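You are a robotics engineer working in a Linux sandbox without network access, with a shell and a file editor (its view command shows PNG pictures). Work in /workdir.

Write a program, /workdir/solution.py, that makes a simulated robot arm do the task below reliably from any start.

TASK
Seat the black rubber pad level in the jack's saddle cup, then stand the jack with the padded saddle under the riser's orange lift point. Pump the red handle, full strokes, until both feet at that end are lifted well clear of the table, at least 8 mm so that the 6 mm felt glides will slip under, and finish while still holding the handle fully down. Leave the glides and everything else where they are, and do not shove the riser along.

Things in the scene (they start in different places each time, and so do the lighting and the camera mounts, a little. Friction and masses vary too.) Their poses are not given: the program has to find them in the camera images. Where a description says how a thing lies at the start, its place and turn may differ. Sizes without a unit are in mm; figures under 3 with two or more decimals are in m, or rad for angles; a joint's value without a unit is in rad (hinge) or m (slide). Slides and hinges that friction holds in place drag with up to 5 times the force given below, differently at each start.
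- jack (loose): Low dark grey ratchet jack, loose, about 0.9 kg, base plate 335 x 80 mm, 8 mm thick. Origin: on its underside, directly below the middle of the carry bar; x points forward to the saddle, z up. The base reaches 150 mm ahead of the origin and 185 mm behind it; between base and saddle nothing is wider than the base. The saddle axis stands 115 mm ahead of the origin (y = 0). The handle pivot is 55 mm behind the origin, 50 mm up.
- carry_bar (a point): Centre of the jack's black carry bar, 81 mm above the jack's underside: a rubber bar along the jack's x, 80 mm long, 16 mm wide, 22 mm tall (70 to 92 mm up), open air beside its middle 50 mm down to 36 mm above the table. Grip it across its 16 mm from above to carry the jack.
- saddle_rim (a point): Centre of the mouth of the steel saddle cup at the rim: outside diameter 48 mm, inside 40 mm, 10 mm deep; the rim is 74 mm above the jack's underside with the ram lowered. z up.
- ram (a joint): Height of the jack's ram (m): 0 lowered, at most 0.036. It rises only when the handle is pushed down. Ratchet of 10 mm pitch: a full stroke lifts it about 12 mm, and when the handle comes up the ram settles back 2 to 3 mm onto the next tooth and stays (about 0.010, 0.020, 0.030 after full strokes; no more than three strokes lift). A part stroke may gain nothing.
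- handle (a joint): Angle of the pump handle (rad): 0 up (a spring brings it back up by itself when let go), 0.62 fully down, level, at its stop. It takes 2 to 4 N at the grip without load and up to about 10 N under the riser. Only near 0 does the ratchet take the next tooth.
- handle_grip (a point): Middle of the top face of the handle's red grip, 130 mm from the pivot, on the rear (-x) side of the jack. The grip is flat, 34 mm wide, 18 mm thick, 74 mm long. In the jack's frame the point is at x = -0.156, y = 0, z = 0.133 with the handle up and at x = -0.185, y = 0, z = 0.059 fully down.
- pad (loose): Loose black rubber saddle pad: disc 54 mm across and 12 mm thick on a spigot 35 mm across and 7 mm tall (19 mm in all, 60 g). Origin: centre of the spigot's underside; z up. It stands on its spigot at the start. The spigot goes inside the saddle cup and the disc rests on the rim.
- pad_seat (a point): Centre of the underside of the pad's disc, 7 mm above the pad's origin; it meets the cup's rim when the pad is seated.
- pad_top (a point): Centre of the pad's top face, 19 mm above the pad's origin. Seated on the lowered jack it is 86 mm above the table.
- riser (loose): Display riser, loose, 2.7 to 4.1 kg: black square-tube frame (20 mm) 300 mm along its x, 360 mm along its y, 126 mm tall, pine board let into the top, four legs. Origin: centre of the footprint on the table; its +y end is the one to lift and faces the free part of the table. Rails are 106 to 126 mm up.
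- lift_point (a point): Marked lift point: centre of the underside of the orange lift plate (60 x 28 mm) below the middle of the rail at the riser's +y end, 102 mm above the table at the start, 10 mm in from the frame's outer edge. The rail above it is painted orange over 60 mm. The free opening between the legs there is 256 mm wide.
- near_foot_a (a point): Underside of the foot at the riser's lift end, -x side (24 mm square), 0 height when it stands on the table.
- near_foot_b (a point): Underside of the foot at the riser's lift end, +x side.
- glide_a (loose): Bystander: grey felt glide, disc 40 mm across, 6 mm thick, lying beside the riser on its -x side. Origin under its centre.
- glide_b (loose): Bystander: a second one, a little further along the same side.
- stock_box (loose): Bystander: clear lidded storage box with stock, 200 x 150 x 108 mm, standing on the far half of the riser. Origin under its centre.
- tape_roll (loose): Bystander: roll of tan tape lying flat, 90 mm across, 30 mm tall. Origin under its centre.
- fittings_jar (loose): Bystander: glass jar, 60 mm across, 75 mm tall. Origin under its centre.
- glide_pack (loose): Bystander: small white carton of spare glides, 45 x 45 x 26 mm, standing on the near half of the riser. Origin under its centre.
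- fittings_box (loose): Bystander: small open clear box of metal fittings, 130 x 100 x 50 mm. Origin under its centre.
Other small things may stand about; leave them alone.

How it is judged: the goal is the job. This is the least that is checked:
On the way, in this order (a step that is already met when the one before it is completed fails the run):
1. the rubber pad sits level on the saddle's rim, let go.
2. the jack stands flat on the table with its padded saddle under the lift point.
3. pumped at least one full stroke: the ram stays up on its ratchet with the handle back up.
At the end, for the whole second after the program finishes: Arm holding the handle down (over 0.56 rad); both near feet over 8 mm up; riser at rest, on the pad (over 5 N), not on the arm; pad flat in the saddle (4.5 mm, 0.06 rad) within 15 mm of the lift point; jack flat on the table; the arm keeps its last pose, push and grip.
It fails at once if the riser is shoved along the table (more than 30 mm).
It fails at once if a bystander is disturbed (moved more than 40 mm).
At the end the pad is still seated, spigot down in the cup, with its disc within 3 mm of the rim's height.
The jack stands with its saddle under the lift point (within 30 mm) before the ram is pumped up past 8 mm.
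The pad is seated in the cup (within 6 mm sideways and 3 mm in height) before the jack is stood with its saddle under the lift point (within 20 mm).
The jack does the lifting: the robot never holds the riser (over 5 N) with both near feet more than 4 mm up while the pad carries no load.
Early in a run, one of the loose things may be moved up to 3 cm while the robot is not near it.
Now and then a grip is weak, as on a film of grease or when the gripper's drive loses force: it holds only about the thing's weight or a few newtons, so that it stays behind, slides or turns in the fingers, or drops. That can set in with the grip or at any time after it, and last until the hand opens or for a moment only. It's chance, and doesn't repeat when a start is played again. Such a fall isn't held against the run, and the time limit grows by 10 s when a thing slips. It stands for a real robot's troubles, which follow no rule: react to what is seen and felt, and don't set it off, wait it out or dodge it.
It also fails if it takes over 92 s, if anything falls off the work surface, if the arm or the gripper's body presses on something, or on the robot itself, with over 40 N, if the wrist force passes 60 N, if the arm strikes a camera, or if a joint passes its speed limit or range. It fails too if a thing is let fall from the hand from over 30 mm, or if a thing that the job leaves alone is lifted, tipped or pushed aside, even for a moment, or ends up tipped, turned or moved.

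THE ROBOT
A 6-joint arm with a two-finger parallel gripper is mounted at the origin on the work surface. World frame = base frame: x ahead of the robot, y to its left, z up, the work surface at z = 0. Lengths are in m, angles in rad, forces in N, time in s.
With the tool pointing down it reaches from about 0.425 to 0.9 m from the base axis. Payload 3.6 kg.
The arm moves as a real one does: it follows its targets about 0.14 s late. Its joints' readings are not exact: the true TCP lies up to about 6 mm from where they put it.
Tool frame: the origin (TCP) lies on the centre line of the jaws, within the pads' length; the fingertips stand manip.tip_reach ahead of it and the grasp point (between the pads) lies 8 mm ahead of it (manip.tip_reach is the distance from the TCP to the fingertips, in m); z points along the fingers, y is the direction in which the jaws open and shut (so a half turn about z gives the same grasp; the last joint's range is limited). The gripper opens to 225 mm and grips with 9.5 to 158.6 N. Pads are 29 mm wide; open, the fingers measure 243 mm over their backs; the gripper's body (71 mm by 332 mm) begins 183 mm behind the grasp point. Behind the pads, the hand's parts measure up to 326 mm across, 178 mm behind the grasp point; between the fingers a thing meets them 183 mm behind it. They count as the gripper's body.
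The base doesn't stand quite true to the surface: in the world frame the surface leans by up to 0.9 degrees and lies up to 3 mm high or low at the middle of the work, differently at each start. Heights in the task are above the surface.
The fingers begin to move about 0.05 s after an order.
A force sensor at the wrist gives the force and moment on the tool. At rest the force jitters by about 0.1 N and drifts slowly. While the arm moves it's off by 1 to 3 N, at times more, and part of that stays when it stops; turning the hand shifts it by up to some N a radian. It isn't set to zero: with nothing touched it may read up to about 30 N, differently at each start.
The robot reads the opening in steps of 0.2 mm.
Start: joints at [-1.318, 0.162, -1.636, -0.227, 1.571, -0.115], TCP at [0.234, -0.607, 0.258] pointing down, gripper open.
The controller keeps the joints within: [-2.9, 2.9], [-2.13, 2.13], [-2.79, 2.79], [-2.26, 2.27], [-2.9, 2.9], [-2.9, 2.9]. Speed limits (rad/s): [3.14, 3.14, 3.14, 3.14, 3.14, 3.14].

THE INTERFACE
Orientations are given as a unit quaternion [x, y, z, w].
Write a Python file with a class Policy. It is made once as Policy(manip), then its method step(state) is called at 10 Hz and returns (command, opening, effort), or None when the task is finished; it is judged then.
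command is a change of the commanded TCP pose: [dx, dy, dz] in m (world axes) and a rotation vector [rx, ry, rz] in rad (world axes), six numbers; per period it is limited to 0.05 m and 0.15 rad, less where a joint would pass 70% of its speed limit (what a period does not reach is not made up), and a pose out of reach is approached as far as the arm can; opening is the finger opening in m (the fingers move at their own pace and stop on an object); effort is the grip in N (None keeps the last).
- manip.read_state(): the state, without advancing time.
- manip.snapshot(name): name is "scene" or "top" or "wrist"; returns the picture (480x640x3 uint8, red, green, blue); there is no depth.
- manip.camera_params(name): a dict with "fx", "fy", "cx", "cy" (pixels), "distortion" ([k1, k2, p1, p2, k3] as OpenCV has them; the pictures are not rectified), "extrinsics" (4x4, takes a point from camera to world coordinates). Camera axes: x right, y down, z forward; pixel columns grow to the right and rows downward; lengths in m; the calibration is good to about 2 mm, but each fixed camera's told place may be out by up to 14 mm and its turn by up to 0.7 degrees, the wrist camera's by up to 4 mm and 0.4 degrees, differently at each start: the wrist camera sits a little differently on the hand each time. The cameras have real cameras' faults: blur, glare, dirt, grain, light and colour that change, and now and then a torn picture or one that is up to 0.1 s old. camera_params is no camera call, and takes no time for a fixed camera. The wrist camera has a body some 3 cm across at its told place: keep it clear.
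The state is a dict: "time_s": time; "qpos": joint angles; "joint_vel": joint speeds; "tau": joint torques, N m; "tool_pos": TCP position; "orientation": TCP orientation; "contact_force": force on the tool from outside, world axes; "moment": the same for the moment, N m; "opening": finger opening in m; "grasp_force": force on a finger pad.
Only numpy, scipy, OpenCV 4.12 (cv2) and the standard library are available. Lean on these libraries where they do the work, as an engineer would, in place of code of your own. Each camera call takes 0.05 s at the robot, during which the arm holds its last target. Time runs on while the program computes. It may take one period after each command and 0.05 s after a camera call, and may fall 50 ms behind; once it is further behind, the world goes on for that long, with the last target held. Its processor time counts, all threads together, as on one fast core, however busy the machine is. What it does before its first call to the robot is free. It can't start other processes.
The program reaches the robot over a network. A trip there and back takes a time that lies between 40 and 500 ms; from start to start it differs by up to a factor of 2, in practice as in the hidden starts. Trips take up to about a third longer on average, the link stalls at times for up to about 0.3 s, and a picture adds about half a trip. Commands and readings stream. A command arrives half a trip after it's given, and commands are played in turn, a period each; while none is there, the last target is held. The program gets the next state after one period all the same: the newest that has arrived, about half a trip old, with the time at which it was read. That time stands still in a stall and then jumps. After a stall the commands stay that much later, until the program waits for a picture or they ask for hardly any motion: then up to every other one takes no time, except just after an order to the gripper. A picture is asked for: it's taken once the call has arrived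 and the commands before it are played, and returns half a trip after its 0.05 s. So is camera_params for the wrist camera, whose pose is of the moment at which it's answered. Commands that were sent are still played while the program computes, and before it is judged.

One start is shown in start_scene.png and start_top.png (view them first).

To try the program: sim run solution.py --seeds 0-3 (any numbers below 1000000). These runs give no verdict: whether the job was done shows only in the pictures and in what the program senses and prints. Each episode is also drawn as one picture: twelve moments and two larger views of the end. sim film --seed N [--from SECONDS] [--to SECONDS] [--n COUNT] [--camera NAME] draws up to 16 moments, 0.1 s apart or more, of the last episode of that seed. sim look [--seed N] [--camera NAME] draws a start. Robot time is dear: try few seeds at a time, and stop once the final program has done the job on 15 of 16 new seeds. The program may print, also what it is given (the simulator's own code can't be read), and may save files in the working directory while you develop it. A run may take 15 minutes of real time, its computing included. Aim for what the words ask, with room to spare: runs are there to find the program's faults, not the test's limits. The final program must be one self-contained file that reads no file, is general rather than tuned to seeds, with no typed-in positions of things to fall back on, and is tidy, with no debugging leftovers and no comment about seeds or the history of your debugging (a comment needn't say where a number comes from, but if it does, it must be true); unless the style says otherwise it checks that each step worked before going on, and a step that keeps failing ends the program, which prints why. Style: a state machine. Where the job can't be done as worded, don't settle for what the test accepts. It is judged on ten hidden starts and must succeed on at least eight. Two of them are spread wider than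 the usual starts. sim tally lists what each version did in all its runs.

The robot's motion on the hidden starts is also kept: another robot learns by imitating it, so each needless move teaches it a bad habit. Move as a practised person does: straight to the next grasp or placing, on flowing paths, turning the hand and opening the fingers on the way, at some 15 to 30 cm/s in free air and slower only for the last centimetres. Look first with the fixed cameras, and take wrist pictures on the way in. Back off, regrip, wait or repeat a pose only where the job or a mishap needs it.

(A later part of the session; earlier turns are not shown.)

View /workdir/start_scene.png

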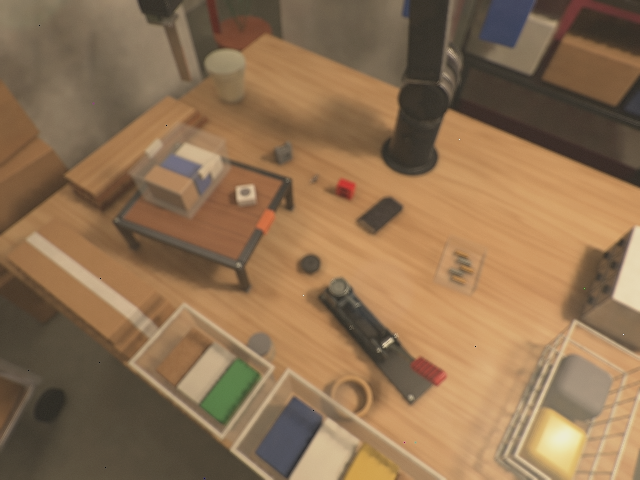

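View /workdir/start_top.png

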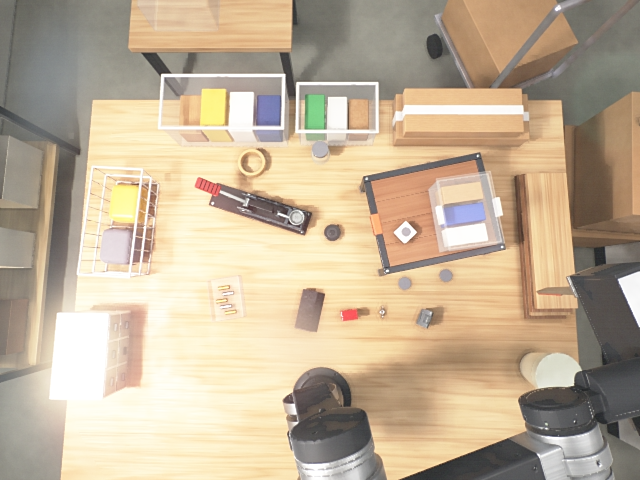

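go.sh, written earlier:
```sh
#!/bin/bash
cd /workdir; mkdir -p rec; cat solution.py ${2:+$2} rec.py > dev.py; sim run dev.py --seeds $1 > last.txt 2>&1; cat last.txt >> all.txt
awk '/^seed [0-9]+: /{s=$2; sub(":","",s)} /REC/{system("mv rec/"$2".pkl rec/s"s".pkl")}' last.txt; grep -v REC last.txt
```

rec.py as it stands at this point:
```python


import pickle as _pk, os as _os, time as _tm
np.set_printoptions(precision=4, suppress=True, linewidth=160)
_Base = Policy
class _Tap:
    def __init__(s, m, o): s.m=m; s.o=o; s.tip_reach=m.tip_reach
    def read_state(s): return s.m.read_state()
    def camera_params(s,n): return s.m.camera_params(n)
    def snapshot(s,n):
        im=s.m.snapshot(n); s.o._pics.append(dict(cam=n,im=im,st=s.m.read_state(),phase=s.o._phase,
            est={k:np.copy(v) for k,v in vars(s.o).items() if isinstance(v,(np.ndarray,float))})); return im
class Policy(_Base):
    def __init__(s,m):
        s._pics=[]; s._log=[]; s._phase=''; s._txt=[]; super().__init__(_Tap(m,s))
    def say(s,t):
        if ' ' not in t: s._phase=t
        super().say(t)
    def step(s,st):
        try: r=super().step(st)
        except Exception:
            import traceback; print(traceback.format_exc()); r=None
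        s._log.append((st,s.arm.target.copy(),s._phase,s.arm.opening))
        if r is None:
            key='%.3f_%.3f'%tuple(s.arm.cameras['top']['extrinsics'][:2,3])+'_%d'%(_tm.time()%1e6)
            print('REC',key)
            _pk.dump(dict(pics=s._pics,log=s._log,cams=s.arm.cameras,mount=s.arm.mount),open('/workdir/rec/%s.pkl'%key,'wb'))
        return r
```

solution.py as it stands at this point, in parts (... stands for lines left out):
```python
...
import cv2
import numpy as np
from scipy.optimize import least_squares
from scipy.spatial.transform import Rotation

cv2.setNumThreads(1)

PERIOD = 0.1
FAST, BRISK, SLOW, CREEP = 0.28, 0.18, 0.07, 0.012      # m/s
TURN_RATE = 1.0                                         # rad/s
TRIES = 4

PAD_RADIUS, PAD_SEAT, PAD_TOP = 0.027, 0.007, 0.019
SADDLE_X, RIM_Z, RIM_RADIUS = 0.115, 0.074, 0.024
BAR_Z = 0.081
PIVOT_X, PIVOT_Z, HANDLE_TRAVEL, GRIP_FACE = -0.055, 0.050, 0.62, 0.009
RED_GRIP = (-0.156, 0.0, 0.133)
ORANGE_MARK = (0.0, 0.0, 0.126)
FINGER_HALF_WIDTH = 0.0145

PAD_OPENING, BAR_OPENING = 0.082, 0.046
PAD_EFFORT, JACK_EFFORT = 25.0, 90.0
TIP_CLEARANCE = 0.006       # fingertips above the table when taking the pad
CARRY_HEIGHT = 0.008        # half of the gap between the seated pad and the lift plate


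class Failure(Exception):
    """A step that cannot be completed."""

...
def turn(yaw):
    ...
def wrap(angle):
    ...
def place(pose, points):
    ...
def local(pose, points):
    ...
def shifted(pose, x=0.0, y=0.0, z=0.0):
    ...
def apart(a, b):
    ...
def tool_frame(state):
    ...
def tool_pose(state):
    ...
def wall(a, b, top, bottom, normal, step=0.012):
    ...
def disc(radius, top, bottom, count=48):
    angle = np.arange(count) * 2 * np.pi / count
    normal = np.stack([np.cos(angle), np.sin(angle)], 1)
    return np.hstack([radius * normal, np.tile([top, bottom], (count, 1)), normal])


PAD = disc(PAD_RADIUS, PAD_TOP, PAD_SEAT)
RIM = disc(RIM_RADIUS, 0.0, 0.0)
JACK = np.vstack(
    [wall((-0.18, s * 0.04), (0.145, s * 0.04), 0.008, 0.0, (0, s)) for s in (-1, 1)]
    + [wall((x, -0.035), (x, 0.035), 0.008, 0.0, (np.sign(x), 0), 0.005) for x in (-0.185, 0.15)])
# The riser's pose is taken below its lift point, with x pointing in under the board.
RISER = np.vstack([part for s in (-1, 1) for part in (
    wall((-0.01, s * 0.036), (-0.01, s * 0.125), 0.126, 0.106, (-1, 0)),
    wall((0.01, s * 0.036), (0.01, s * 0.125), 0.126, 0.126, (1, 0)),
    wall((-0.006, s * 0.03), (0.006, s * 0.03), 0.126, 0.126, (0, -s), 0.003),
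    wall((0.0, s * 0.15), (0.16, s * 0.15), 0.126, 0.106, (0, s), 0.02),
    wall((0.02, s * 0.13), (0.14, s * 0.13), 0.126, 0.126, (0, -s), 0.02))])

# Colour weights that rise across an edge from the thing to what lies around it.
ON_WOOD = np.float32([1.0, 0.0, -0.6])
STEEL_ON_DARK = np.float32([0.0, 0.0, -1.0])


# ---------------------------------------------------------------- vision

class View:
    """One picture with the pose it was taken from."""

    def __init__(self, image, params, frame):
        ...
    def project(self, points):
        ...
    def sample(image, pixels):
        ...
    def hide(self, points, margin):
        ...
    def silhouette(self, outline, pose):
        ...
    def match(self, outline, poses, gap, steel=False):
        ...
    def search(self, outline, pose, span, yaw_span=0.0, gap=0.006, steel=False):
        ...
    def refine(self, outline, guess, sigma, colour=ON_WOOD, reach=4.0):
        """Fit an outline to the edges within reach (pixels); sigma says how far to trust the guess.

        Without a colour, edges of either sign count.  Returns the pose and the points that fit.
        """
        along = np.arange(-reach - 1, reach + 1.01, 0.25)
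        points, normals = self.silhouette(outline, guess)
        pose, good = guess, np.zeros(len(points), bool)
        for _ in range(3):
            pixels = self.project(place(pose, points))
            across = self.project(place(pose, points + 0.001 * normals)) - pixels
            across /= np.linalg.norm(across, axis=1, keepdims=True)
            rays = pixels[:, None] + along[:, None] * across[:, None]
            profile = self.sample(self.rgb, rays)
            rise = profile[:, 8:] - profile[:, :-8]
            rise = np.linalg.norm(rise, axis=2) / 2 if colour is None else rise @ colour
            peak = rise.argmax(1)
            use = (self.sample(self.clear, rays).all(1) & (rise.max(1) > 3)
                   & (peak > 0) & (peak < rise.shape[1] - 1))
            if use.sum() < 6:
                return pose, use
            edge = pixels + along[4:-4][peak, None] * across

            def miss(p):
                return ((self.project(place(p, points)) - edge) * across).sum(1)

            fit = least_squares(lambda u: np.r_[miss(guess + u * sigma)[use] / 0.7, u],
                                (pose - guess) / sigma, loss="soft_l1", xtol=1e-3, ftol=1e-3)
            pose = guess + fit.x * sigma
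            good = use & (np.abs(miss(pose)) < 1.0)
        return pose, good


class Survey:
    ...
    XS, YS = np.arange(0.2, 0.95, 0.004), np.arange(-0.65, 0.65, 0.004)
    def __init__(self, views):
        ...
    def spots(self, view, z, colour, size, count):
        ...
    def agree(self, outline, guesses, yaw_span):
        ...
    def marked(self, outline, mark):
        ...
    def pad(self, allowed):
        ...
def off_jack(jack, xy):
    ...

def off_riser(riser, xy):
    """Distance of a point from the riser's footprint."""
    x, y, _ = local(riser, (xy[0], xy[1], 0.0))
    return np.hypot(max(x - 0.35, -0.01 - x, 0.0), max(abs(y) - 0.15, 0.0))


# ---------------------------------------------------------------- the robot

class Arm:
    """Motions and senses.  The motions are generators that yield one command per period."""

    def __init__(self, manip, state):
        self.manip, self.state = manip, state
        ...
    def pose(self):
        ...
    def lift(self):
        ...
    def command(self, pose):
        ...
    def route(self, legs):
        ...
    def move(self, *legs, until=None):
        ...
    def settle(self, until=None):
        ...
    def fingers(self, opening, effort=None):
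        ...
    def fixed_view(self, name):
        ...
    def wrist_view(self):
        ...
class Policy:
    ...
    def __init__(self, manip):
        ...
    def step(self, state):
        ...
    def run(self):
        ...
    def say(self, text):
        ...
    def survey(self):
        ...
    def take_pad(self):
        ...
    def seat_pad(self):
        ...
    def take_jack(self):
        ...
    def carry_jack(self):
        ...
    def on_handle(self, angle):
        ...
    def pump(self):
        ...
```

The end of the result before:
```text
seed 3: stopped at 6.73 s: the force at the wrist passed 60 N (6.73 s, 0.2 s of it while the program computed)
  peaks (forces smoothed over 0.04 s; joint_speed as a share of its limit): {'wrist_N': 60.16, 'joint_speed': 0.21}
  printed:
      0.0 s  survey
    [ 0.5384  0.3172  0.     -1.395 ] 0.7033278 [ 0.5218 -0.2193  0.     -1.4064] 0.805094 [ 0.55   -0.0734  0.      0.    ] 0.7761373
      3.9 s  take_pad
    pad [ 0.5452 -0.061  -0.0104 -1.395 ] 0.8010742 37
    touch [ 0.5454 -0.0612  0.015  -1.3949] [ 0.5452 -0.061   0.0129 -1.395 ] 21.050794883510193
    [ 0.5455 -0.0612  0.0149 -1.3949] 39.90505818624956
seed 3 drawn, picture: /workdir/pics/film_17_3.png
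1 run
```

```bash
cd /workdir; cat > t3.py <<'E'
import pickle,cv2,numpy as np
from solution import *
np.set_printoptions(precision=1,suppress=True,linewidth=160)
ims=[]
for k in range(14):
    d=pickle.load(open('data/p%03d.pkl'%k,'rb'))
    v=View(d['wrist'],d['wrist_p'],d['wrist_p']['extrinsics']); tp=tool_pose(d['st'])
    row=[]
    for s in (-1,1):
        X,Z=np.meshgrid(np.arange(-.03,.03,.0005),np.arange(.1,-.04,-.0005))
        P=place(tp,np.stack([X,0*X+s*.1125,Z],-1))
        row.append(v.sample(d['wrist'],v.project(P)))
    ims.append(np.hstack(row)[...,::-1])
cv2.imwrite('z.png',np.vstack([np.hstack(ims[:7]),np.hstack(ims[7:])]))
E
python3 t3.py
```

View /workdir/z.png

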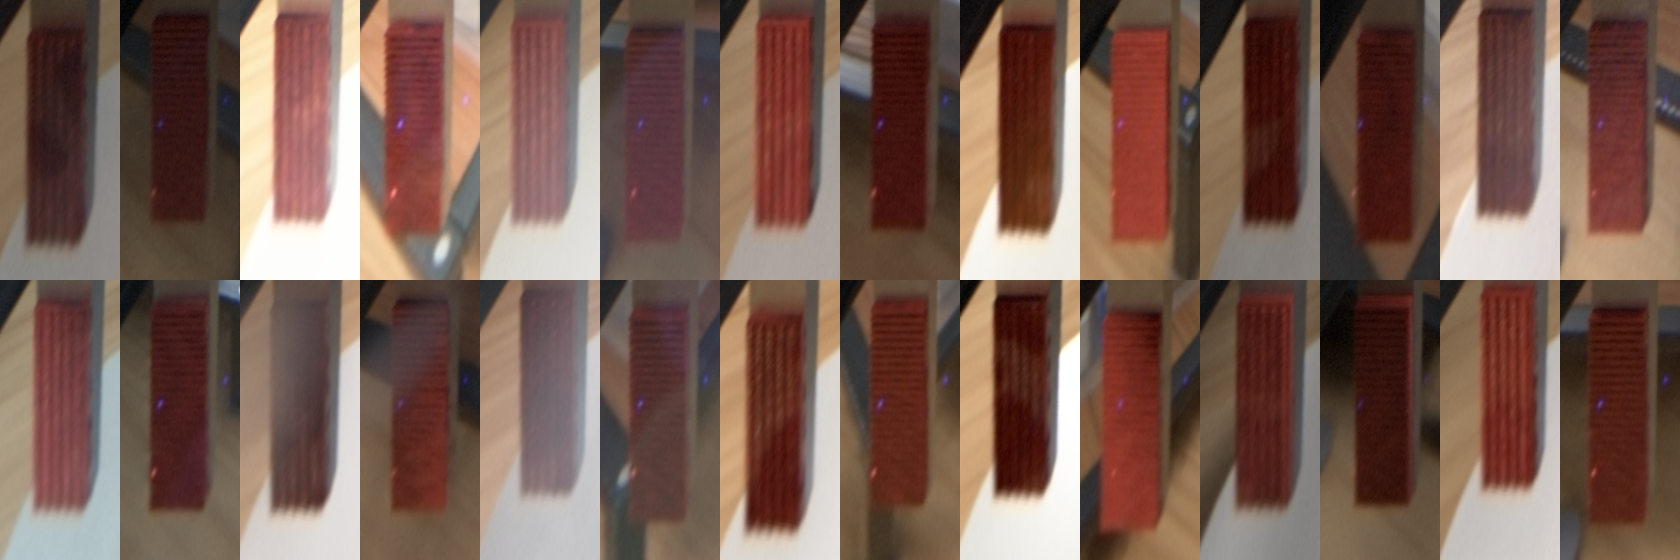

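```bash
cd /workdir; cat > t4.py <<'E'
import pickle,cv2,numpy as np,glob
from solution import *
np.set_printoptions(precision=1,suppress=True,linewidth=160)
def fingers(opening):
    y=opening/2; rows=[]
    for s in (-1,1):
        rows+=[(x,s*y,z,z,np.sign(x),0) for x in (-.014,.014) for z in np.linspace(0,.07,6)]
        rows+=[(x,s*y,z,z,0,s*n) for z,n in ((-.0155,-1),(.0895,1)) for x in np.linspace(-.009,.009,10)]
    return np.array(rows)
off={}
for k in range(14):
    d=pickle.load(open('data/p%03d.pkl'%k,'rb'))
    v=View(d['wrist'],d['wrist_p'],d['wrist_p']['extrinsics']); tp=tool_pose(d['st'])
    F=fingers(d['st']['opening'])
    p,g=v.refine(F,tp,(.003,.003,.003,.005),np.float32([-.7,1,0]),9)
    p,g=v.refine(F,p,(.003,.003,.003,.005),np.float32([-.7,1,0]),3)
    off[k]=local(tp,p[:3])
    print(k,off[k]*1e3,(p[3]-tp[3])*1e3,g.sum(),len(g),g[12:22].sum(),g[22:32].sum(),g[44:54].sum(),g[54:].sum())
print(np.mean(list(off.values()),0)*1e3)
for k,f in zip((3,4),sorted(glob.glob('d2/*.pkl'))):
    d=pickle.load(open(f,'rb'))
    for n,im,p,st in d['pics']:
        T=p['extrinsics'].copy(); T[:3,3]-=turn(tool_pose(st)[3])@off[k]
        v=View(im,p,T); v.clear[340:]=0
        for name,M,g0 in (('riser',RISER,d['r']),('jack',JACK,d['j']),('pad',PAD,d['p'])):
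            q,s=v.search(M,g0,.03,.05*(name!='pad'),.004)
            if s<.2: continue
            q,g=v.refine(M,q,(.005,.005,.01,.03 if name!='pad' else 1e-6))
            print(k,n,name,q*1e3,'%.2f'%s,g.sum())
E
python3 t4.py
```

```text
0 [-0.9  2.   0.4] 5.396937339734675 53 64 10 7 10 9
1 [-1.4 -1.3  1. ] 6.433960300053387 53 64 10 10 8 5
2 [-2.  -2.  -1.5] -4.668200357012875 47 64 10 8 10 2
3 [ 0.7 -0.6  2. ] 5.796762653698995 53 64 10 10 10 5
4 [ 1.6 -0.6 -2.9] 8.383488266340056 62 64 10 10 10 10
5 [ 3.7 -1.8 -1.6] 1.0928310842923672 52 64 10 9 10 7
6 [ 0.4 -1.7  2.4] 4.850912975578936 52 64 10 5 10 9
7 [0.3 0.1 1.1] 6.7290378204920565 54 64 10 10 10 3
8 [-0.  -0.1  0.5] -0.6861010808523194 37 64 10 0 10 2
9 [ 1.1 -2.6  0.4] 3.7001975167172407 39 64 10 0 10 9
10 [-1.3  2.  -1.6] 5.494170076637328 52 64 9 8 10 9
11 [-2.4 -2.6 -1.9] 2.312362719719685 48 64 10 8 7 8
12 [2.1 0.  3.6] 1.439026085951145 54 64 8 9 10 7
13 [ 1.2 -3.4  1.4] -1.3721143793694601 59 64 10 10 10 10
[ 0.2 -0.9  0.2]
3 pad jack [  573.3   197.4    32.4 -1191.8] 0.33 24
3 pad pad [421.2  25.  -11.8   0. ] 0.90 43
3 pad jack [  594.1   211.    -12.  -1186.8] 0.31 25
3 pad pad [421.4  25.  -11.1  -0. ] 0.90 42
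3 cup jack [  591.5   206.8   -16.7 -1181.2] 0.38 33
3 cup pad [409.7  36.3  -8.3  -0. ] 0.77 45
3 cup jack [  590.5   206.6   -17.6 -1176.8] 0.38 35
3 cup pad [408.8  36.2  -9.   -0. ] 0.77 44
3 bar jack [  591.7   205.    -14.  -1178.2] 0.59 60
3 bar pad [409.5  35.5 -10.2  -0. ] 0.73 42
3 bar jack [  592.2   204.2   -14.4 -1178.6] 0.59 61
3 bar pad [411.3  35.1  -8.1  -0. ] 0.73 41
3 riser riser [  569.3  -178.6    -8.5 -1568. ] 0.47 26
3 riser pad [409.6  39.6 -11.6  -0. ] 0.83 38
3 riser riser [  569.5  -176.8    -7.2 -1568.5] 0.47 25
3 riser pad [409.8  40.2 -11.2  -0. ] 0.84 37
4 pad riser [  518.9  -209.7    -6.1 -1391.3] 0.58 15
4 pad pad [545.1 -59.6  -8.1   0. ] 0.79 36
4 pad riser [  518.9  -209.3    -4.  -1390.4] 0.58 16
4 pad pad [545.3 -58.8  -8.6  -0. ] 0.80 35
4 cup jack [  533.9   331.2    -5.2 -1381.6] 0.32 25
4 cup jack [  534.7   330.9    -7.  -1389.6] 0.32 23
4 bar jack [  535.    328.     -6.3 -1381.7] 0.54 51
4 bar jack [  535.3   327.2    -7.2 -1382.1] 0.54 48
4 riser riser [  520.1  -209.6    -3.1 -1396.5] 0.58 25
4 riser pad [526.7 -59.8  -8.6  -0. ] 0.81 42
4 riser riser [  519.9  -208.4    -3.3 -1392.5] 0.58 32
4 riser pad [526.6 -59.   -8.   -0. ] 0.80 36
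```

```bash
cd /workdir; sed -i 's/zip((3,4),sorted/zip((4,3),sorted/' t4.py; cat >> t4.py <<'E'
            if n in('riser','bar') and name!='pad' or (n=='pad' and name=='pad'):
                big=cv2.resize(im,None,fx=3,fy=3,interpolation=cv2.INTER_CUBIC)[...,::-1].copy()
                P,N=v.silhouette(M,q)
                for u,ok in zip(v.project(place(q,P)),g): cv2.circle(big,tuple(np.rint((u+.5)*3-.5).astype(int).tolist()),2,(0,255,0) if ok else (0,0,255),-1)
                cv2.imwrite(f'f_{k}_{name}.png',big)
cv2.imwrite('z.png',np.vstack([cv2.imread(f'f_{k}_riser.png')[:350] for k in (3,4)]+[np.hstack([cv2.imread(f'f_{k}_{n}.png')[a:a+600,660:1140] for k in (3,4) for n,a in (('jack',200),('pad',400))])]))
E
python3 t4.py | tail -28
```

View /workdir/z.png

```text
4 pad jack [  595.4   211.9    -1.4 -1181.7] 0.32 16
4 pad pad [420.9  25.7  -6.1   0. ] 0.90 43
4 pad jack [  592.6   210.5    -5.5 -1188.6] 0.31 22
4 pad pad [421.1  25.8  -5.7   0. ] 0.90 43
4 cup jack [  591.2   207.7   -11.8 -1181.6] 0.38 34
4 cup pad [408.9  37.2  -4.3  -0. ] 0.77 44
4 cup jack [  590.2   207.5   -12.5 -1177.1] 0.38 34
4 cup pad [408.3  37.1  -4.3  -0. ] 0.77 44
4 bar jack [  591.3   205.9    -8.9 -1178.1] 0.60 60
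4 bar pad [409.1  36.3  -5.2  -0. ] 0.72 42
4 bar jack [  591.9   205.     -9.4 -1178.8] 0.60 61
4 bar pad [410.5  35.7  -4.   -0. ] 0.72 41
4 riser riser [  569.4  -177.7    -3.7 -1568.6] 0.48 27
4 riser pad [409.7  40.5  -6.5  -0. ] 0.83 39
4 riser riser [  569.5  -176.     -2.6 -1568. ] 0.48 25
4 riser pad [409.6  41.3  -6.6  -0. ] 0.84 39
3 pad riser [  519.3  -214.2   -31.  -1392.5] 0.55 26
3 pad pad [545.3 -60.1 -14.2  -0. ] 0.80 38
3 pad riser [  519.   -210.9    -7.4 -1380.9] 0.56 23
3 pad pad [545.3 -60.  -12.5  -0. ] 0.80 34
3 cup jack [  533.6   329.9    -8.  -1379.3] 0.32 25
3 cup jack [  534.9   330.    -12.1 -1388.5] 0.32 23
3 bar jack [  535.1   327.2   -10.8 -1381.7] 0.54 51
3 bar jack [  535.4   326.3   -11.6 -1381.1] 0.53 45
3 riser riser [  520.   -211.6    -7.4 -1376.7] 0.56 23
3 riser pad [527.  -60.6 -14.4   0. ] 0.81 43
3 riser riser [  520.2  -210.5    -8.  -1376.8] 0.57 26
3 riser pad [526.7 -60.  -12.9  -0. ] 0.80 35
```

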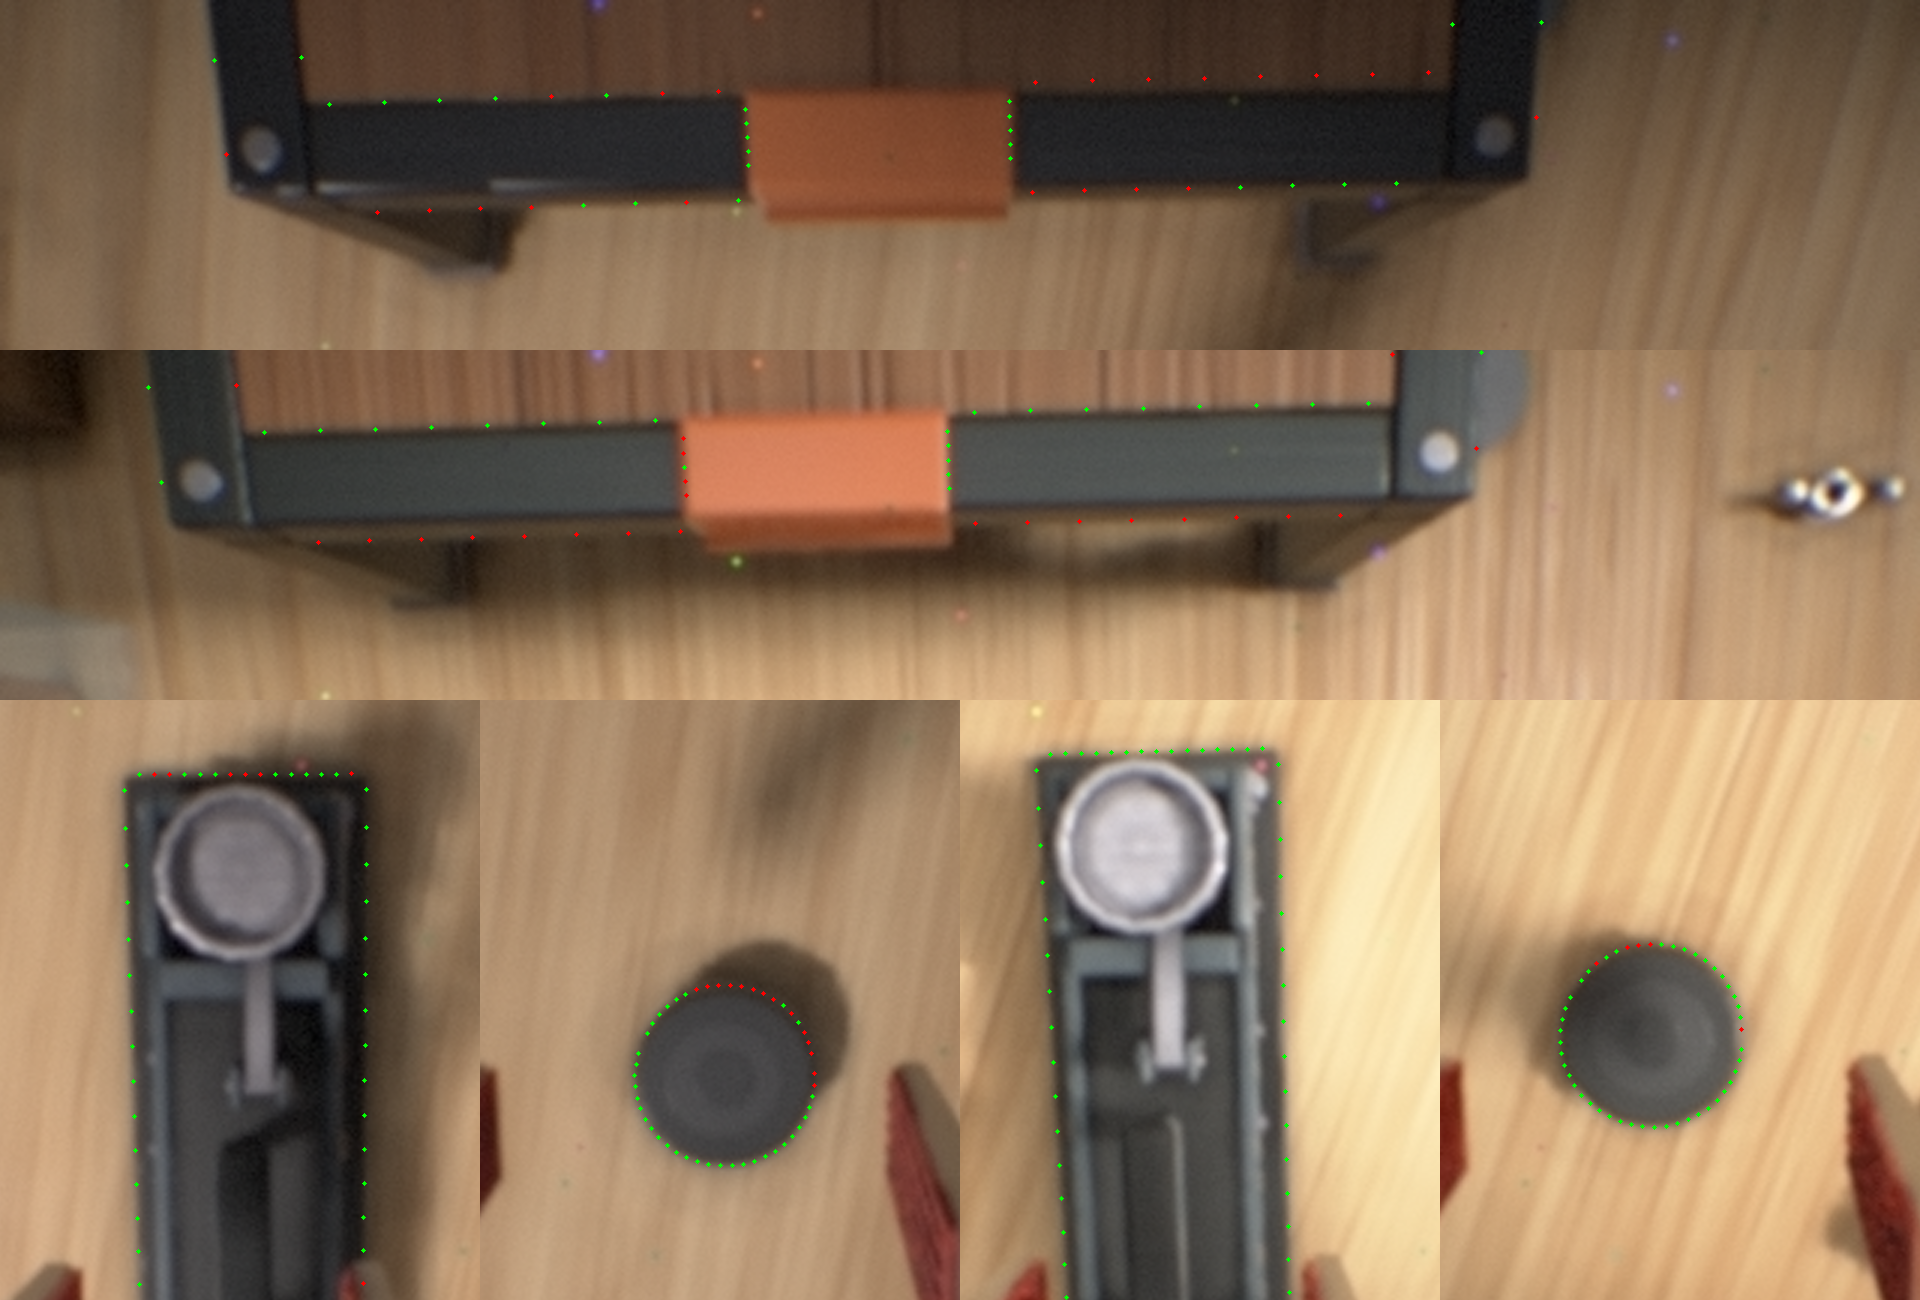

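```bash
cd /workdir; python3 - <<'E'
s=open('solution.py').read()
s=s.replace("0.126, 0.106, (-1, 0))","0.126, 0.126, (-1, 0))").replace("(0.16, s * 0.15), 0.126, 0.106, (0, s), 0.02","(0.16, s * 0.15), 0.126, 0.126, (0, s), 0.01").replace("(0, -s), 0.02)","(0, -s), 0.01)")
open('solution.py','w').write(s)
t=open('t4.py').read()
t=t.replace("v=View(im,p,T); v.clear[340:]=0","v=View(im,p,T); v.clear[340:]=0; G=float(sys.argv[1]); v.rgb=cv2.GaussianBlur(((cv2.medianBlur(im,3)/128.)**G*128).astype('f4'),(0,0),.7)").replace("import pickle","import sys,pickle").replace("d['pics']:","d['pics'][1::2]:")
open('t4.py','w').write(t)
E
for g in 1 1.6 2.2; do python3 t4.py $g | tail -n +16 > o$g.txt; done; paste o1.txt o1.6.txt o2.2.txt | column -t -s$'\t'
```

```text
bash: column: command not found
```

```bash
cd /workdir; paste o1.txt o1.6.txt o2.2.txt | tr -s ' '
```

```text
4 pad jack [ 592.6 210.5 -5.5 -1188.6] 0.31 22	4 pad jack [ 572.2 197.4 39.6 -1190.9] 0.31 24	4 pad jack [ 570.5 195.6 44. -1185. ] 0.31 18
4 pad pad [421.1 25.8 -5.7 0. ] 0.90 43	4 pad pad [421.1 24.7 -1.1 -0. ] 0.90 40	4 pad pad [421.2 23.6 2.9 0. ] 0.90 39
4 cup jack [ 590.2 207.5 -12.5 -1177.1] 0.38 34	4 cup jack [ 590.2 206.4 -8.7 -1176.2] 0.38 30	4 cup jack [ 590.4 205.3 -5.1 -1181.5] 0.38 28
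4 cup pad [408.3 37.1 -4.3 -0. ] 0.77 44	4 cup pad [410.5 36.9 -0.3 -0. ] 0.77 40	4 cup pad [412.3 36.6 2.6 -0. ] 0.77 40
4 bar jack [ 591.9 205. -9.4 -1178.8] 0.60 61	4 bar jack [ 591.5 205.3 -5.3 -1178.1] 0.60 60	4 bar jack [ 591.2 205.4 -1.8 -1179.2] 0.60 57
4 bar pad [410.5 35.7 -4. -0. ] 0.72 41	4 bar pad [411.7 36.3 -1.1 -0. ] 0.72 39	4 bar pad [413.3 37.1 2.8 -0. ] 0.72 37
4 riser riser [ 569.4 -175.2 -1.9 -1571.1] 0.36 40	4 riser riser [ 569.4 -175.5 -2.3 -1568.9] 0.36 36	4 riser riser [ 569.3 -175.7 -2.5 -1568.3] 0.36 32
4 riser pad [409.6 41.3 -6.6 -0. ] 0.84 39	4 riser pad [410.8 39.7 -2.2 -0. ] 0.84 37	4 riser pad [413.7 37. 5.9 0. ] 0.84 31
3 pad riser [ 518.7 -209.2 -6.7 -1390.8] 0.43 44	3 pad riser [ 518.8 -209.1 -6.5 -1391.1] 0.43 40	3 pad riser [ 518.9 -209.3 -6.7 -1391.8] 0.43 35
3 pad pad [545.3 -60. -12.5 -0. ] 0.80 34	3 pad pad [545.5 -61.1 -7.8 0. ] 0.80 32	3 pad pad [545.2 -65.3 4.3 -0. ] 0.80 28
3 cup jack [ 534.9 330. -12.1 -1388.5] 0.32 23	3 cup jack [ 535.3 325.8 -8.4 -1388.5] 0.32 21	3 cup jack [ 534.4 321.4 0.3 -1379.5] 0.32 15
3 bar jack [ 535.4 326.3 -11.6 -1381.1] 0.53 45	3 bar jack [ 535.3 326. -8. -1381.5] 0.53 44	3 bar jack [ 534.8 325.8 -1.9 -1379.8] 0.53 38
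3 riser riser [ 520.1 -208.8 -8. -1390.2] 0.45 39	3 riser riser [ 519.9 -208.9 -7.5 -1392.3] 0.45 40	3 riser riser [ 519.9 -209. -7.5 -1393.5] 0.45 39
3 riser pad [526.7 -60. -12.9 -0. ] 0.80 35	3 riser pad [526.4 -60.7 -8.2 0. ] 0.80 33	3 riser pad [525.2 -63.3 1.6 -0. ] 0.80 30
```

```bash
cd /workdir; python3 - <<'E'
s=open('solution.py').read()
s=s[:s.index("# ---------------------------------------------------------------- the robot")]
s=s.replace("""# Colour weights""","""

def finger_pads(opening):
    \"\"\"Outline of the fingers' red pads in the hand's pose.\"\"\"
    rows = []
    for s in (-1, 1):
        y = s * opening / 2
        rows += [(x, y, z, z, np.sign(x), 0) for x in (-0.014, 0.014) for z in np.linspace(0, 0.07, 6)]
        rows += [(x, y, z, z, 0, s * np.sign(z)) for z in (-0.0155, 0.0895) for x in np.linspace(-0.009, 0.009, 10)]
    return np.array(rows)


# Colour weights""").replace("STEEL_ON_DARK = np.float32([0.0, 0.0, -1.0])","STEEL_ON_DARK = np.float32([0.0, 0.0, -1.0])\nRED_ON_OTHER = np.float32([-0.7, 1.0, 0.0])\nBLEED = 0.4                 # pixels by which the bright side of an edge spreads")
s=s.replace("""            rise = profile[:, 8:] - profile[:, :-8]
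            rise = np.linalg.norm(rise, axis=2) / 2 if colour is None else rise @ colour
""","""            change = profile[:, 8:] - profile[:, :-8]
            rise = np.linalg.norm(change, axis=2) / 2 if colour is None else change @ colour
""").replace("""            edge = pixels + along[4:-4][peak, None] * across
""","""            brighter = np.sign(change[np.arange(len(peak)), peak].sum(1))
            edge = pixels + (along[4:-4][peak] + BLEED * brighter)[:, None] * across
""")
s=s.replace("FAST, BRISK, SLOW, CREEP = 0.28, 0.18, 0.07, 0.012      # m/s","FAST, BRISK, SLOW = 0.28, 0.18, 0.07                    # m/s")
s=s.replace("PAD_EFFORT, JACK_EFFORT = 25.0, 90.0","PAD_EFFORT, JACK_EFFORT, EASED_EFFORT = 12.0, 80.0, 12.0").replace("TIP_CLEARANCE = 0.006","TIP_CLEARANCE = 0.007")
s+='''
class Table:
    """The table's plane as the arm measures it, by least squares over all heights seen or felt."""

    def __init__(self):
        self.rows = [np.r_[row, 0.0] for row in np.diag([1 / 0.005, 1 / 0.009, 1 / 0.009])]

    @staticmethod
    def terms(at):
        return np.array([1.0, at[0] - 0.55, at[1]])

    def add(self, point, sigma):
        self.rows.append(np.r_[self.terms(point), point[2]] / sigma)

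    def add_rise(self, a, b, rise, sigma):
        self.rows.append(np.r_[self.terms(b) - self.terms(a), rise] / sigma)

    def height(self, at):
        rows = np.array(self.rows)
        return self.terms(at) @ np.linalg.lstsq(rows[:, :3], rows[:, 3], rcond=None)[0]

    def stand(self, pose):
        """The pose, put on the table."""
        return np.r_[pose[:2], self.height(pose), pose[3]]


# ---------------------------------------------------------------- the robot

class Arm:
    """Motions and senses.  The motions are generators that yield one command per period."""

    def __init__(self, manip, state):
        self.manip, self.state = manip, state
        self.target = tool_pose(state)
        self.opening, self.effort = state["opening"], PAD_EFFORT
        self.cameras = {name: manip.camera_params(name) for name in ("top", "scene", "wrist")}
        self.mount = np.linalg.inv(tool_frame(state)) @ self.cameras["wrist"]["extrinsics"]

    @property
    def pose(self):
        return tool_pose(self.state)

    @property
    def lift(self):
        """Upward force on the tool, offset included."""
        return self.state["contact_force"][2]

    def command(self, pose):
        change = pose - self.target
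        self.target = np.array(pose, float)
        return np.r_[change[:3], 0.0, 0.0, change[3]], self.opening, self.effort

    def route(self, legs):
        """Poses, one per period, along (pose, speed) legs with rounded corners and soft ends."""
        poses, times = [self.target], [0.0]
        for pose, speed in legs:
            change = pose - poses[-1]
            change[3] = wrap(change[3])
            poses.append(poses[-1] + change)
            times.append(times[-1] + max(np.linalg.norm(change[:3]) / speed, abs(change[3]) / TURN_RATE, 1e-3))
        ticks = np.arange(-3, times[-1] / PERIOD + 4) * PERIOD
        window = np.array([1, 2, 2, 1]) / 6
        return np.stack([np.convolve(np.interp(ticks, times, column), window, "valid")
                         for column in np.transpose(poses)], 1)[1:]

    def move(self, *legs, until=None):
        """Follow the legs; returns True if until() stopped the motion early."""
        for pose in self.route(legs):
            if until and until():
                return True
            yield self.command(pose)
        return False

    def settle(self):
        """Hold the target till the arm has caught up with it."""
        for _ in range(10):
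            if np.linalg.norm(self.pose[:3] - self.target[:3]) < 0.0025:
                break
            yield self.command(self.target)

    def feel_down(self, floor, speed, limit):
        """Creep down till the upward force passes limit; returns the height there, or None.

        The arm is stiff, so the target never runs far ahead of the last reading, and it is
        taken back to the touching height at once.
        """
        free = self.pose[2]
        for _ in range(80):
            z = self.pose[2]
            if self.lift > limit:
                yield self.command(np.r_[self.target[:2], z, self.target[3]])
                return max(z, min((z + free) / 2, z + speed * PERIOD / 2))
            if z < floor:
                break
            free = z
            step = speed * PERIOD * (z - self.target[2] < 0.0012 + 0.4 * speed)
            yield self.command(self.target - (0, 0, step, 0))
        return None

    def fingers(self, opening, effort=None):
        """Move the fingers and wait till they are there or have stopped on something."""
        self.opening, self.effort = opening, effort or self.effort
        for _ in range(25):
            yield self.command(self.target)
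            width = self.state["opening"]
            if abs(width - opening) < 0.003 or (opening < width and self.state["grasp_force"] > 0.6 * self.effort):
                break

    def fixed_view(self, name):
        return View(self.manip.snapshot(name), self.cameras[name], self.cameras[name]["extrinsics"])

    def whole_wrist_view(self):
        image = self.manip.snapshot("wrist")
        self.state = self.manip.read_state()
        return View(image, self.cameras["wrist"], tool_frame(self.state) @ self.mount)

    def wrist_view(self):
        """A wrist picture with the hand's own parts left out."""
        view = self.whole_wrist_view()
        half, tip = self.state["opening"] / 2, self.manip.tip_reach
        sections = ((-tip, FINGER_HALF_WIDTH, 0.009), (0.17, 0.02, 0.045))
        for side in (-1, 1):
            view.hide(place(self.pose, [(x, side * y, z) for z, wide, thick in sections
                                        for x in (-wide, wide) for y in (half, half + thick)]), 4)
        view.hide(place(self.pose, [(x, y, 0.175) for x in (-0.036, 0.041) for y in (-0.12, 0.12)]), 4)
        return view

    def calibrate(self):
        """Correct the wrist camera's place from where it sees the open fingers."""
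        view, outline = self.whole_wrist_view(), finger_pads(self.state["opening"])
        hand = self.pose
        for reach in (9, 3):
            hand, good = view.refine(outline, hand, (0.003, 0.003, 0.003, 0.005), RED_ON_OTHER, reach)
        error = (hand[:3] - self.pose[:3]) @ tool_frame(self.state)[:3, :3]
        print('cal', error, good.sum())
        if good.mean() > 0.5 and np.abs(error).max() < 0.006:
            self.mount[:3, 3] -= error


# ---------------------------------------------------------------- the job

class Policy:
    """A state machine.  Each state is a generator of commands that returns the next state."""

    def __init__(self, manip):
        self.manip = manip
        self.arm = None
        self.table = Table()
        self.program = self.run()

    def step(self, state):
        self.arm = self.arm or Arm(self.manip, state)
        self.arm.state = state
        return next(self.program, None)

    def run(self):
        state, visits = self.survey, {}
        try:
            while state:
                name = state.__name__
                visits[name] = visits.get(name, 0) + 1
                if visits[name] > TRIES + 1:
                    raise Failure(f"{name} keeps failing")
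                self.say(name)
                state = yield from state()
            self.say("done")
        except Failure as why:
            self.say(f"stopped: {why}")

    def say(self, text):
        print(f"{self.arm.state['time_s']:5.1f} s  {text}")

    def survey(self):
        arm = self.arm
        arm.calibrate()
        survey = Survey([arm.fixed_view("top"), arm.fixed_view("scene")])
        self.jack, a = survey.marked(JACK, RED_GRIP)
        self.riser, b = survey.marked(RISER, ORANGE_MARK)
        self.pad, c = survey.pad(lambda xy: np.hypot(*xy) > 0.33 and off_jack(self.jack, xy) > 0.01 and off_riser(self.riser, xy) > 0.0)
        print(self.jack, a, self.riser, b, self.pad, c)
        self.pad[3] = self.riser[3]
        arm.opening = PAD_OPENING
        x, y, _ = local(self.riser, self.pad[:3])
        look = shifted(self.riser, x=max(x, -0.12), y=np.clip(y, -0.06, 0.06), z=0.21)
        back = np.r_[arm.target[:2] - look[:2], 0, 0] / apart(arm.target, look)
        yield from arm.move((look + 0.25 * back + (0, 0, 0.075, 0), FAST), (look, FAST))
        yield from arm.settle()
        view = arm.wrist_view()
        riser, score = view.search(RISER, self.riser, 0.045, 0.06)
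        riser, good = view.refine(RISER, riser, (0.005, 0.005, 0.008, 0.03), reach=5)
        print('riser', riser, score, good.sum())
        self.table.add(riser, 0.0015)
        bias = (riser - self.riser) * (1, 1, 0, 0)
        if np.hypot(*bias[:2]) < 0.018:
            self.jack += bias; self.pad += bias
        self.riser = riser
        yield from arm.move((shifted(self.table.stand(self.pad), z=0.09), BRISK))
        yield from arm.settle()
        return self.take_pad

    def take_pad(self):
        arm = self.arm
        view = arm.wrist_view()
        pad, score = view.search(PAD, self.table.stand(self.pad), 0.05, gap=0.004)
        pad, good = view.refine(PAD, pad, (0.005, 0.005, 0.01, 1e-6))
        print('pad', pad, score, good.sum())
        self.table.add(pad, 0.003)
        self.pad = pad = self.table.stand(pad)
        grasp = shifted(pad, z=TIP_CLEARANCE + self.manip.tip_reach)
        yield from arm.move((shifted(grasp, z=0.025), BRISK), (grasp, SLOW))
        yield from arm.settle()
        z = yield from arm.feel_down(grasp[2] - 0.016, 0.0025, arm.lift + 2.5)
        print('TOUCH table', z - 0.019, 'est', pad[2])
        yield from arm.move((np.r_[grasp[:2], z + TIP_CLEARANCE, grasp[3]], SLOW))
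        yield from arm.fingers(0.0, PAD_EFFORT)
        view = arm.wrist_view()
        held, good = view.refine(PAD, pad, (0.005, 0.005, 0.002, 1e-6), reach=6)
        self.held = local(arm.pose, held[:3])
        print('held', self.held, good.sum(), arm.state['opening'], arm.pose)
        self.grasp_z = arm.pose[2]
        return self.seat_pad

    def seat_pad(self):
        arm = self.arm
        start = arm.target
        look = shifted(self.jack, x=SADDLE_X - 0.024); look[2] = start[2] + RIM_Z + 0.04
        d = apart(start, look)
        up = start + (look - start) * max(0, 1 - 0.12 / d); up[2] = look[2] - 0.01
        yield from arm.move((shifted(start, z=0.02), BRISK), (up, FAST), (look, BRISK))
        yield from arm.settle()
        view = arm.wrist_view()
        pad = shifted(arm.pose, *self.held)
        view.hide(np.vstack([place(pad, PAD[:, [0, 1, k]]) for k in (2, 3)]), 2)
        jack, score = view.search(JACK, self.table.stand(self.jack), 0.045, 0.06, gap=0.005)
        jack, good = view.refine(JACK, jack, (0.005, 0.005, 0.001, 0.03))
        print('jack', jack, score, good.sum())
        cup, score = view.search(RIM, shifted(jack, x=SADDLE_X, z=RIM_Z), 0.006, gap=0.002, steel=True)
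        cup, good = view.refine(RIM, cup, (0.003, 0.003, 0.0005, 1e-6), STEEL_ON_DARK, 3)
        print('cup', local(jack, cup[:3]), score, good.sum())
        self.jack = jack
        cup[3] = arm.target[3]
        seat = shifted(cup, *-self.held)
        seat[2] = self.grasp_z + RIM_Z - PAD_SEAT + self.table.height(cup) - self.table.height(self.pad)
        yield from arm.move((shifted(seat, z=0.024), SLOW), (shifted(seat, z=0.010), 0.05))
        z = yield from arm.feel_down(seat[2] - 0.008, 0.010, arm.lift + 3)
        print('seat', z - seat[2], arm.pose - seat)
        self.table.add_rise(self.pad, cup, z - self.grasp_z - RIM_Z + PAD_SEAT, 0.001)
        yield from arm.fingers(0.07)
        over = shifted(self.jack, z=0.135)
        yield from arm.move((shifted(arm.target, z=0.035), BRISK), (over, BRISK))
        yield from arm.settle()
        return self.take_jack

    def take_jack(self):
        arm = self.arm
        view = arm.wrist_view()
        jack, score = view.search(JACK, self.table.stand(self.jack), 0.02, 0.04, gap=0.004)
        jack, good = view.refine(JACK, jack, (0.005, 0.005, 0.002, 0.03))
        print('jack', jack, score, good.sum())
        pad, good = view.refine(PAD, shifted(jack, x=SADDLE_X, z=RIM_Z - PAD_SEAT), (0.005, 0.005, 0.004, 1e-6), None)
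        print('pad', local(jack, pad[:3]), good.sum())
        self.jack = jack = self.table.stand(jack)
        arm.opening = BAR_OPENING
        grasp = shifted(jack, z=BAR_Z + 0.003)
        yield from arm.move((shifted(grasp, z=0.03), BRISK), (grasp, SLOW * 1.5))
        yield from arm.fingers(0.0, JACK_EFFORT)
        print(arm.state['opening'])
        return self.carry_jack

    def carry_jack(self):
        arm = self.arm
        start = arm.target
        above = arm.pose[2] - self.jack[2]
        base = arm.lift
        way = self.riser - start
        heading = self.riser[3] + np.clip(wrap(np.arctan2(way[1], way[0]) - self.riser[3]), -0.3, 0.3)
        def stand():
            return shifted(self.table.stand(shifted(np.r_[self.riser[:3], heading], x=-SADDLE_X)), z=above)
        yield from arm.move((shifted(start, z=CARRY_HEIGHT), 0.04), (shifted(stand(), x=-0.07, z=CARRY_HEIGHT), BRISK), (shifted(stand(), x=-0.012, z=CARRY_HEIGHT), 0.1))
        yield from arm.settle()
        print('weight', base - arm.lift)
        view = arm.wrist_view()
        riser, score = view.search(RISER, self.riser, 0.045, 0.06, gap=0.005)
        riser, good = view.refine(RISER, riser, (0.005, 0.005, 0.004, 0.03))
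        print('riser', riser, score, good.sum())
        self.riser = riser
        hang = arm.lift
        arm.effort = EASED_EFFORT
        goal = stand()
        yield from arm.move((shifted(goal, z=0.005), 0.05))
        z = yield from arm.feel_down(goal[2] - 0.008, 0.008, hang + 8)
        print('down', z - goal[2], arm.lift - base)
        self.table.add_rise(start, goal, z - above - self.jack[2], 0.0015)
        self.jack = self.table.stand(goal)
        yield from arm.fingers(0.06)
        yield from arm.move((shifted(self.jack, z=0.125), BRISK), (shifted(self.jack, x=-0.09, z=0.18), FAST), (shifted(self.jack, x=-0.135, z=0.185), BRISK))
        yield from arm.settle()
        return self.pump

    def on_handle(self, angle):
        rise = HANDLE_TRAVEL - angle
        c, s = np.cos(rise), np.sin(rise)
        return shifted(self.jack, x=PIVOT_X - 0.135 * c + GRIP_FACE * s + FINGER_HALF_WIDTH,
                       z=PIVOT_Z + 0.135 * s + GRIP_FACE * c + self.manip.tip_reach)

    def pump(self):
        arm = self.arm
        view = arm.wrist_view()
        arm.fixed_view('scene')
        jack, score = view.search(JACK, self.jack, 0.03, 0.06, gap=0.004)
        jack, good = view.refine(JACK, jack, (0.005, 0.005, 0.002, 0.03))
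        print('jack', local(self.jack, jack[:3]), jack[3]-self.jack[3], score, good.sum())
        self.jack = self.table.stand(jack)
        arm.opening = 0.0
        base = arm.lift
        yield from arm.move((shifted(self.on_handle(0), z=0.008), 0.05))
        for k in range(3):
            gap = 0.003 if k else 0.008
            yield from arm.move(*[(self.on_handle(a), 0.1) for a in np.linspace(0, 0.5, 8)], (shifted(self.on_handle(0.62), z=gap), 0.04))
            yield from arm.settle()
            print('load', arm.lift - base)
            z = yield from arm.feel_down(self.on_handle(0.70)[2], 0.0025, max(arm.lift + 5, base + 8))
            print('stop', z - self.on_handle(0.62)[2], arm.lift - base)
            self.jack[2] += z - self.on_handle(0.62)[2]
            if k < 2:
                yield from arm.move(*[(self.on_handle(a), 0.15) for a in np.linspace(0.55, 0, 8)], (shifted(self.on_handle(0), z=0.008), 0.1))
        arm.fixed_view('scene')
        for i in range(5): yield arm.command(arm.target)
'''
open('solution.py','w').write(s)
r=open('rec.py').read()
r=r.replace("if r is None:","if r is None or np.linalg.norm(st['contact_force']-s._log[0][0]['contact_force'])>38:")
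open('rec.py','w').write(r)
E
cat > tr.py <<'E'
import pickle,sys,numpy as np
np.set_printoptions(precision=1,suppress=True,linewidth=170,sign=' ',floatmode='fixed')
d=pickle.load(open(f'rec/s{sys.argv[1]}.pkl','rb')); f0=d['log'][0][0]['contact_force']; m0=d['log'][0][0]['moment']
for st,tg,ph,op in d['log']:
    if float(sys.argv[2])<=st['time_s']<=float(sys.argv[3]):
        print('%.2f'%st['time_s'],ph[:7],st['tool_pos']*1e3,(tg[:3]-st['tool_pos'])*1e3,'F',st['contact_force']-f0,'M',(st['moment']-m0)*10,'%.1f %.1f'%(st['opening']*1e3,st['grasp_force']))
E
./go.sh 3
```

```text
seed 3: ran (40.35 s, 0.42 s of it while the program computed)
  peaks (forces smoothed over 0.04 s; joint_speed as a share of its limit): {'wrist_N': 23.71, 'joint_speed': 0.21}
  printed:
      0.0 s  survey
    cal [ 0.0006  0.0005 -0.0017] 51
    [ 0.5384  0.3172  0.     -1.395 ] 0.69975996 [ 0.5222 -0.2161  0.     -1.3996] 0.86226183 [ 0.5501 -0.0733  0.      0.    ] 0.770357
    riser [ 0.5196 -0.2091 -0.0093 -1.3902] 0.69053864 65
      5.0 s  take_pad
    pad [ 0.5251 -0.06   -0.0126 -1.3996] 0.6500766 33
    TOUCH table -0.00413635880941662 est -0.009118543167070104
    held [-0.0011  0.0013 -0.036 ] 28 0.053658 [ 0.5249 -0.0602  0.0221 -1.3997]
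      8.7 s  seat_pad
    jack [ 0.5346  0.3278 -0.0081 -1.3846] 0.30952457 26
    cup [ 0.1151 -0.001   0.074 ] 0.454044 22
    seat 0.0052724610887922435 [ 0.0005 -0.0001  0.0041 -0.    ]
     14.6 s  take_jack
    jack [ 0.536   0.3207 -0.0061 -1.3803] 0.49187508 34
    pad [ 0.1097 -0.0019  0.0804] 13
    0.015444
     15.9 s  carry_jack
    weight 5.421212629472908
    riser [ 0.5192 -0.2096 -0.0054 -1.3924] 0.4228538 41
    down 0.005499748434904625 19.49693360090929
     22.5 s  pump
    jack [-0.0044  0.0069  0.0023] 0.0034718822073676048 0.58562386 53
    load 1.5193455602493589
    stop 0.0038519515463311393 9.671327615271311
    load 6.983180527710127
    Traceback (most recent call last):
      File "/workdir/dev.py", line 628, in step
        try: r=super().step(st)
               ~~~~~~~~~~~~^^^^
      File "/workdir/dev.py", line 434, in step
        return next(self.program, None)
      File "/workdir/dev.py", line 445, in run
        state = yield from state()
                ^^^^^^^^^^^^^^^^^^
      File "/workdir/dev.py", line 603, in pump
        print('stop', z - self.on_handle(0.62)[2], arm.lift - base)
                      ~~^~~~~~~~~~~~~~~~~~~~~~~~~
    TypeError: unsupported operand type(s) for -: 'NoneType' and 'float'
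    
seed 3 drawn, picture: /workdir/pics/film_18_3.png
1 run
```

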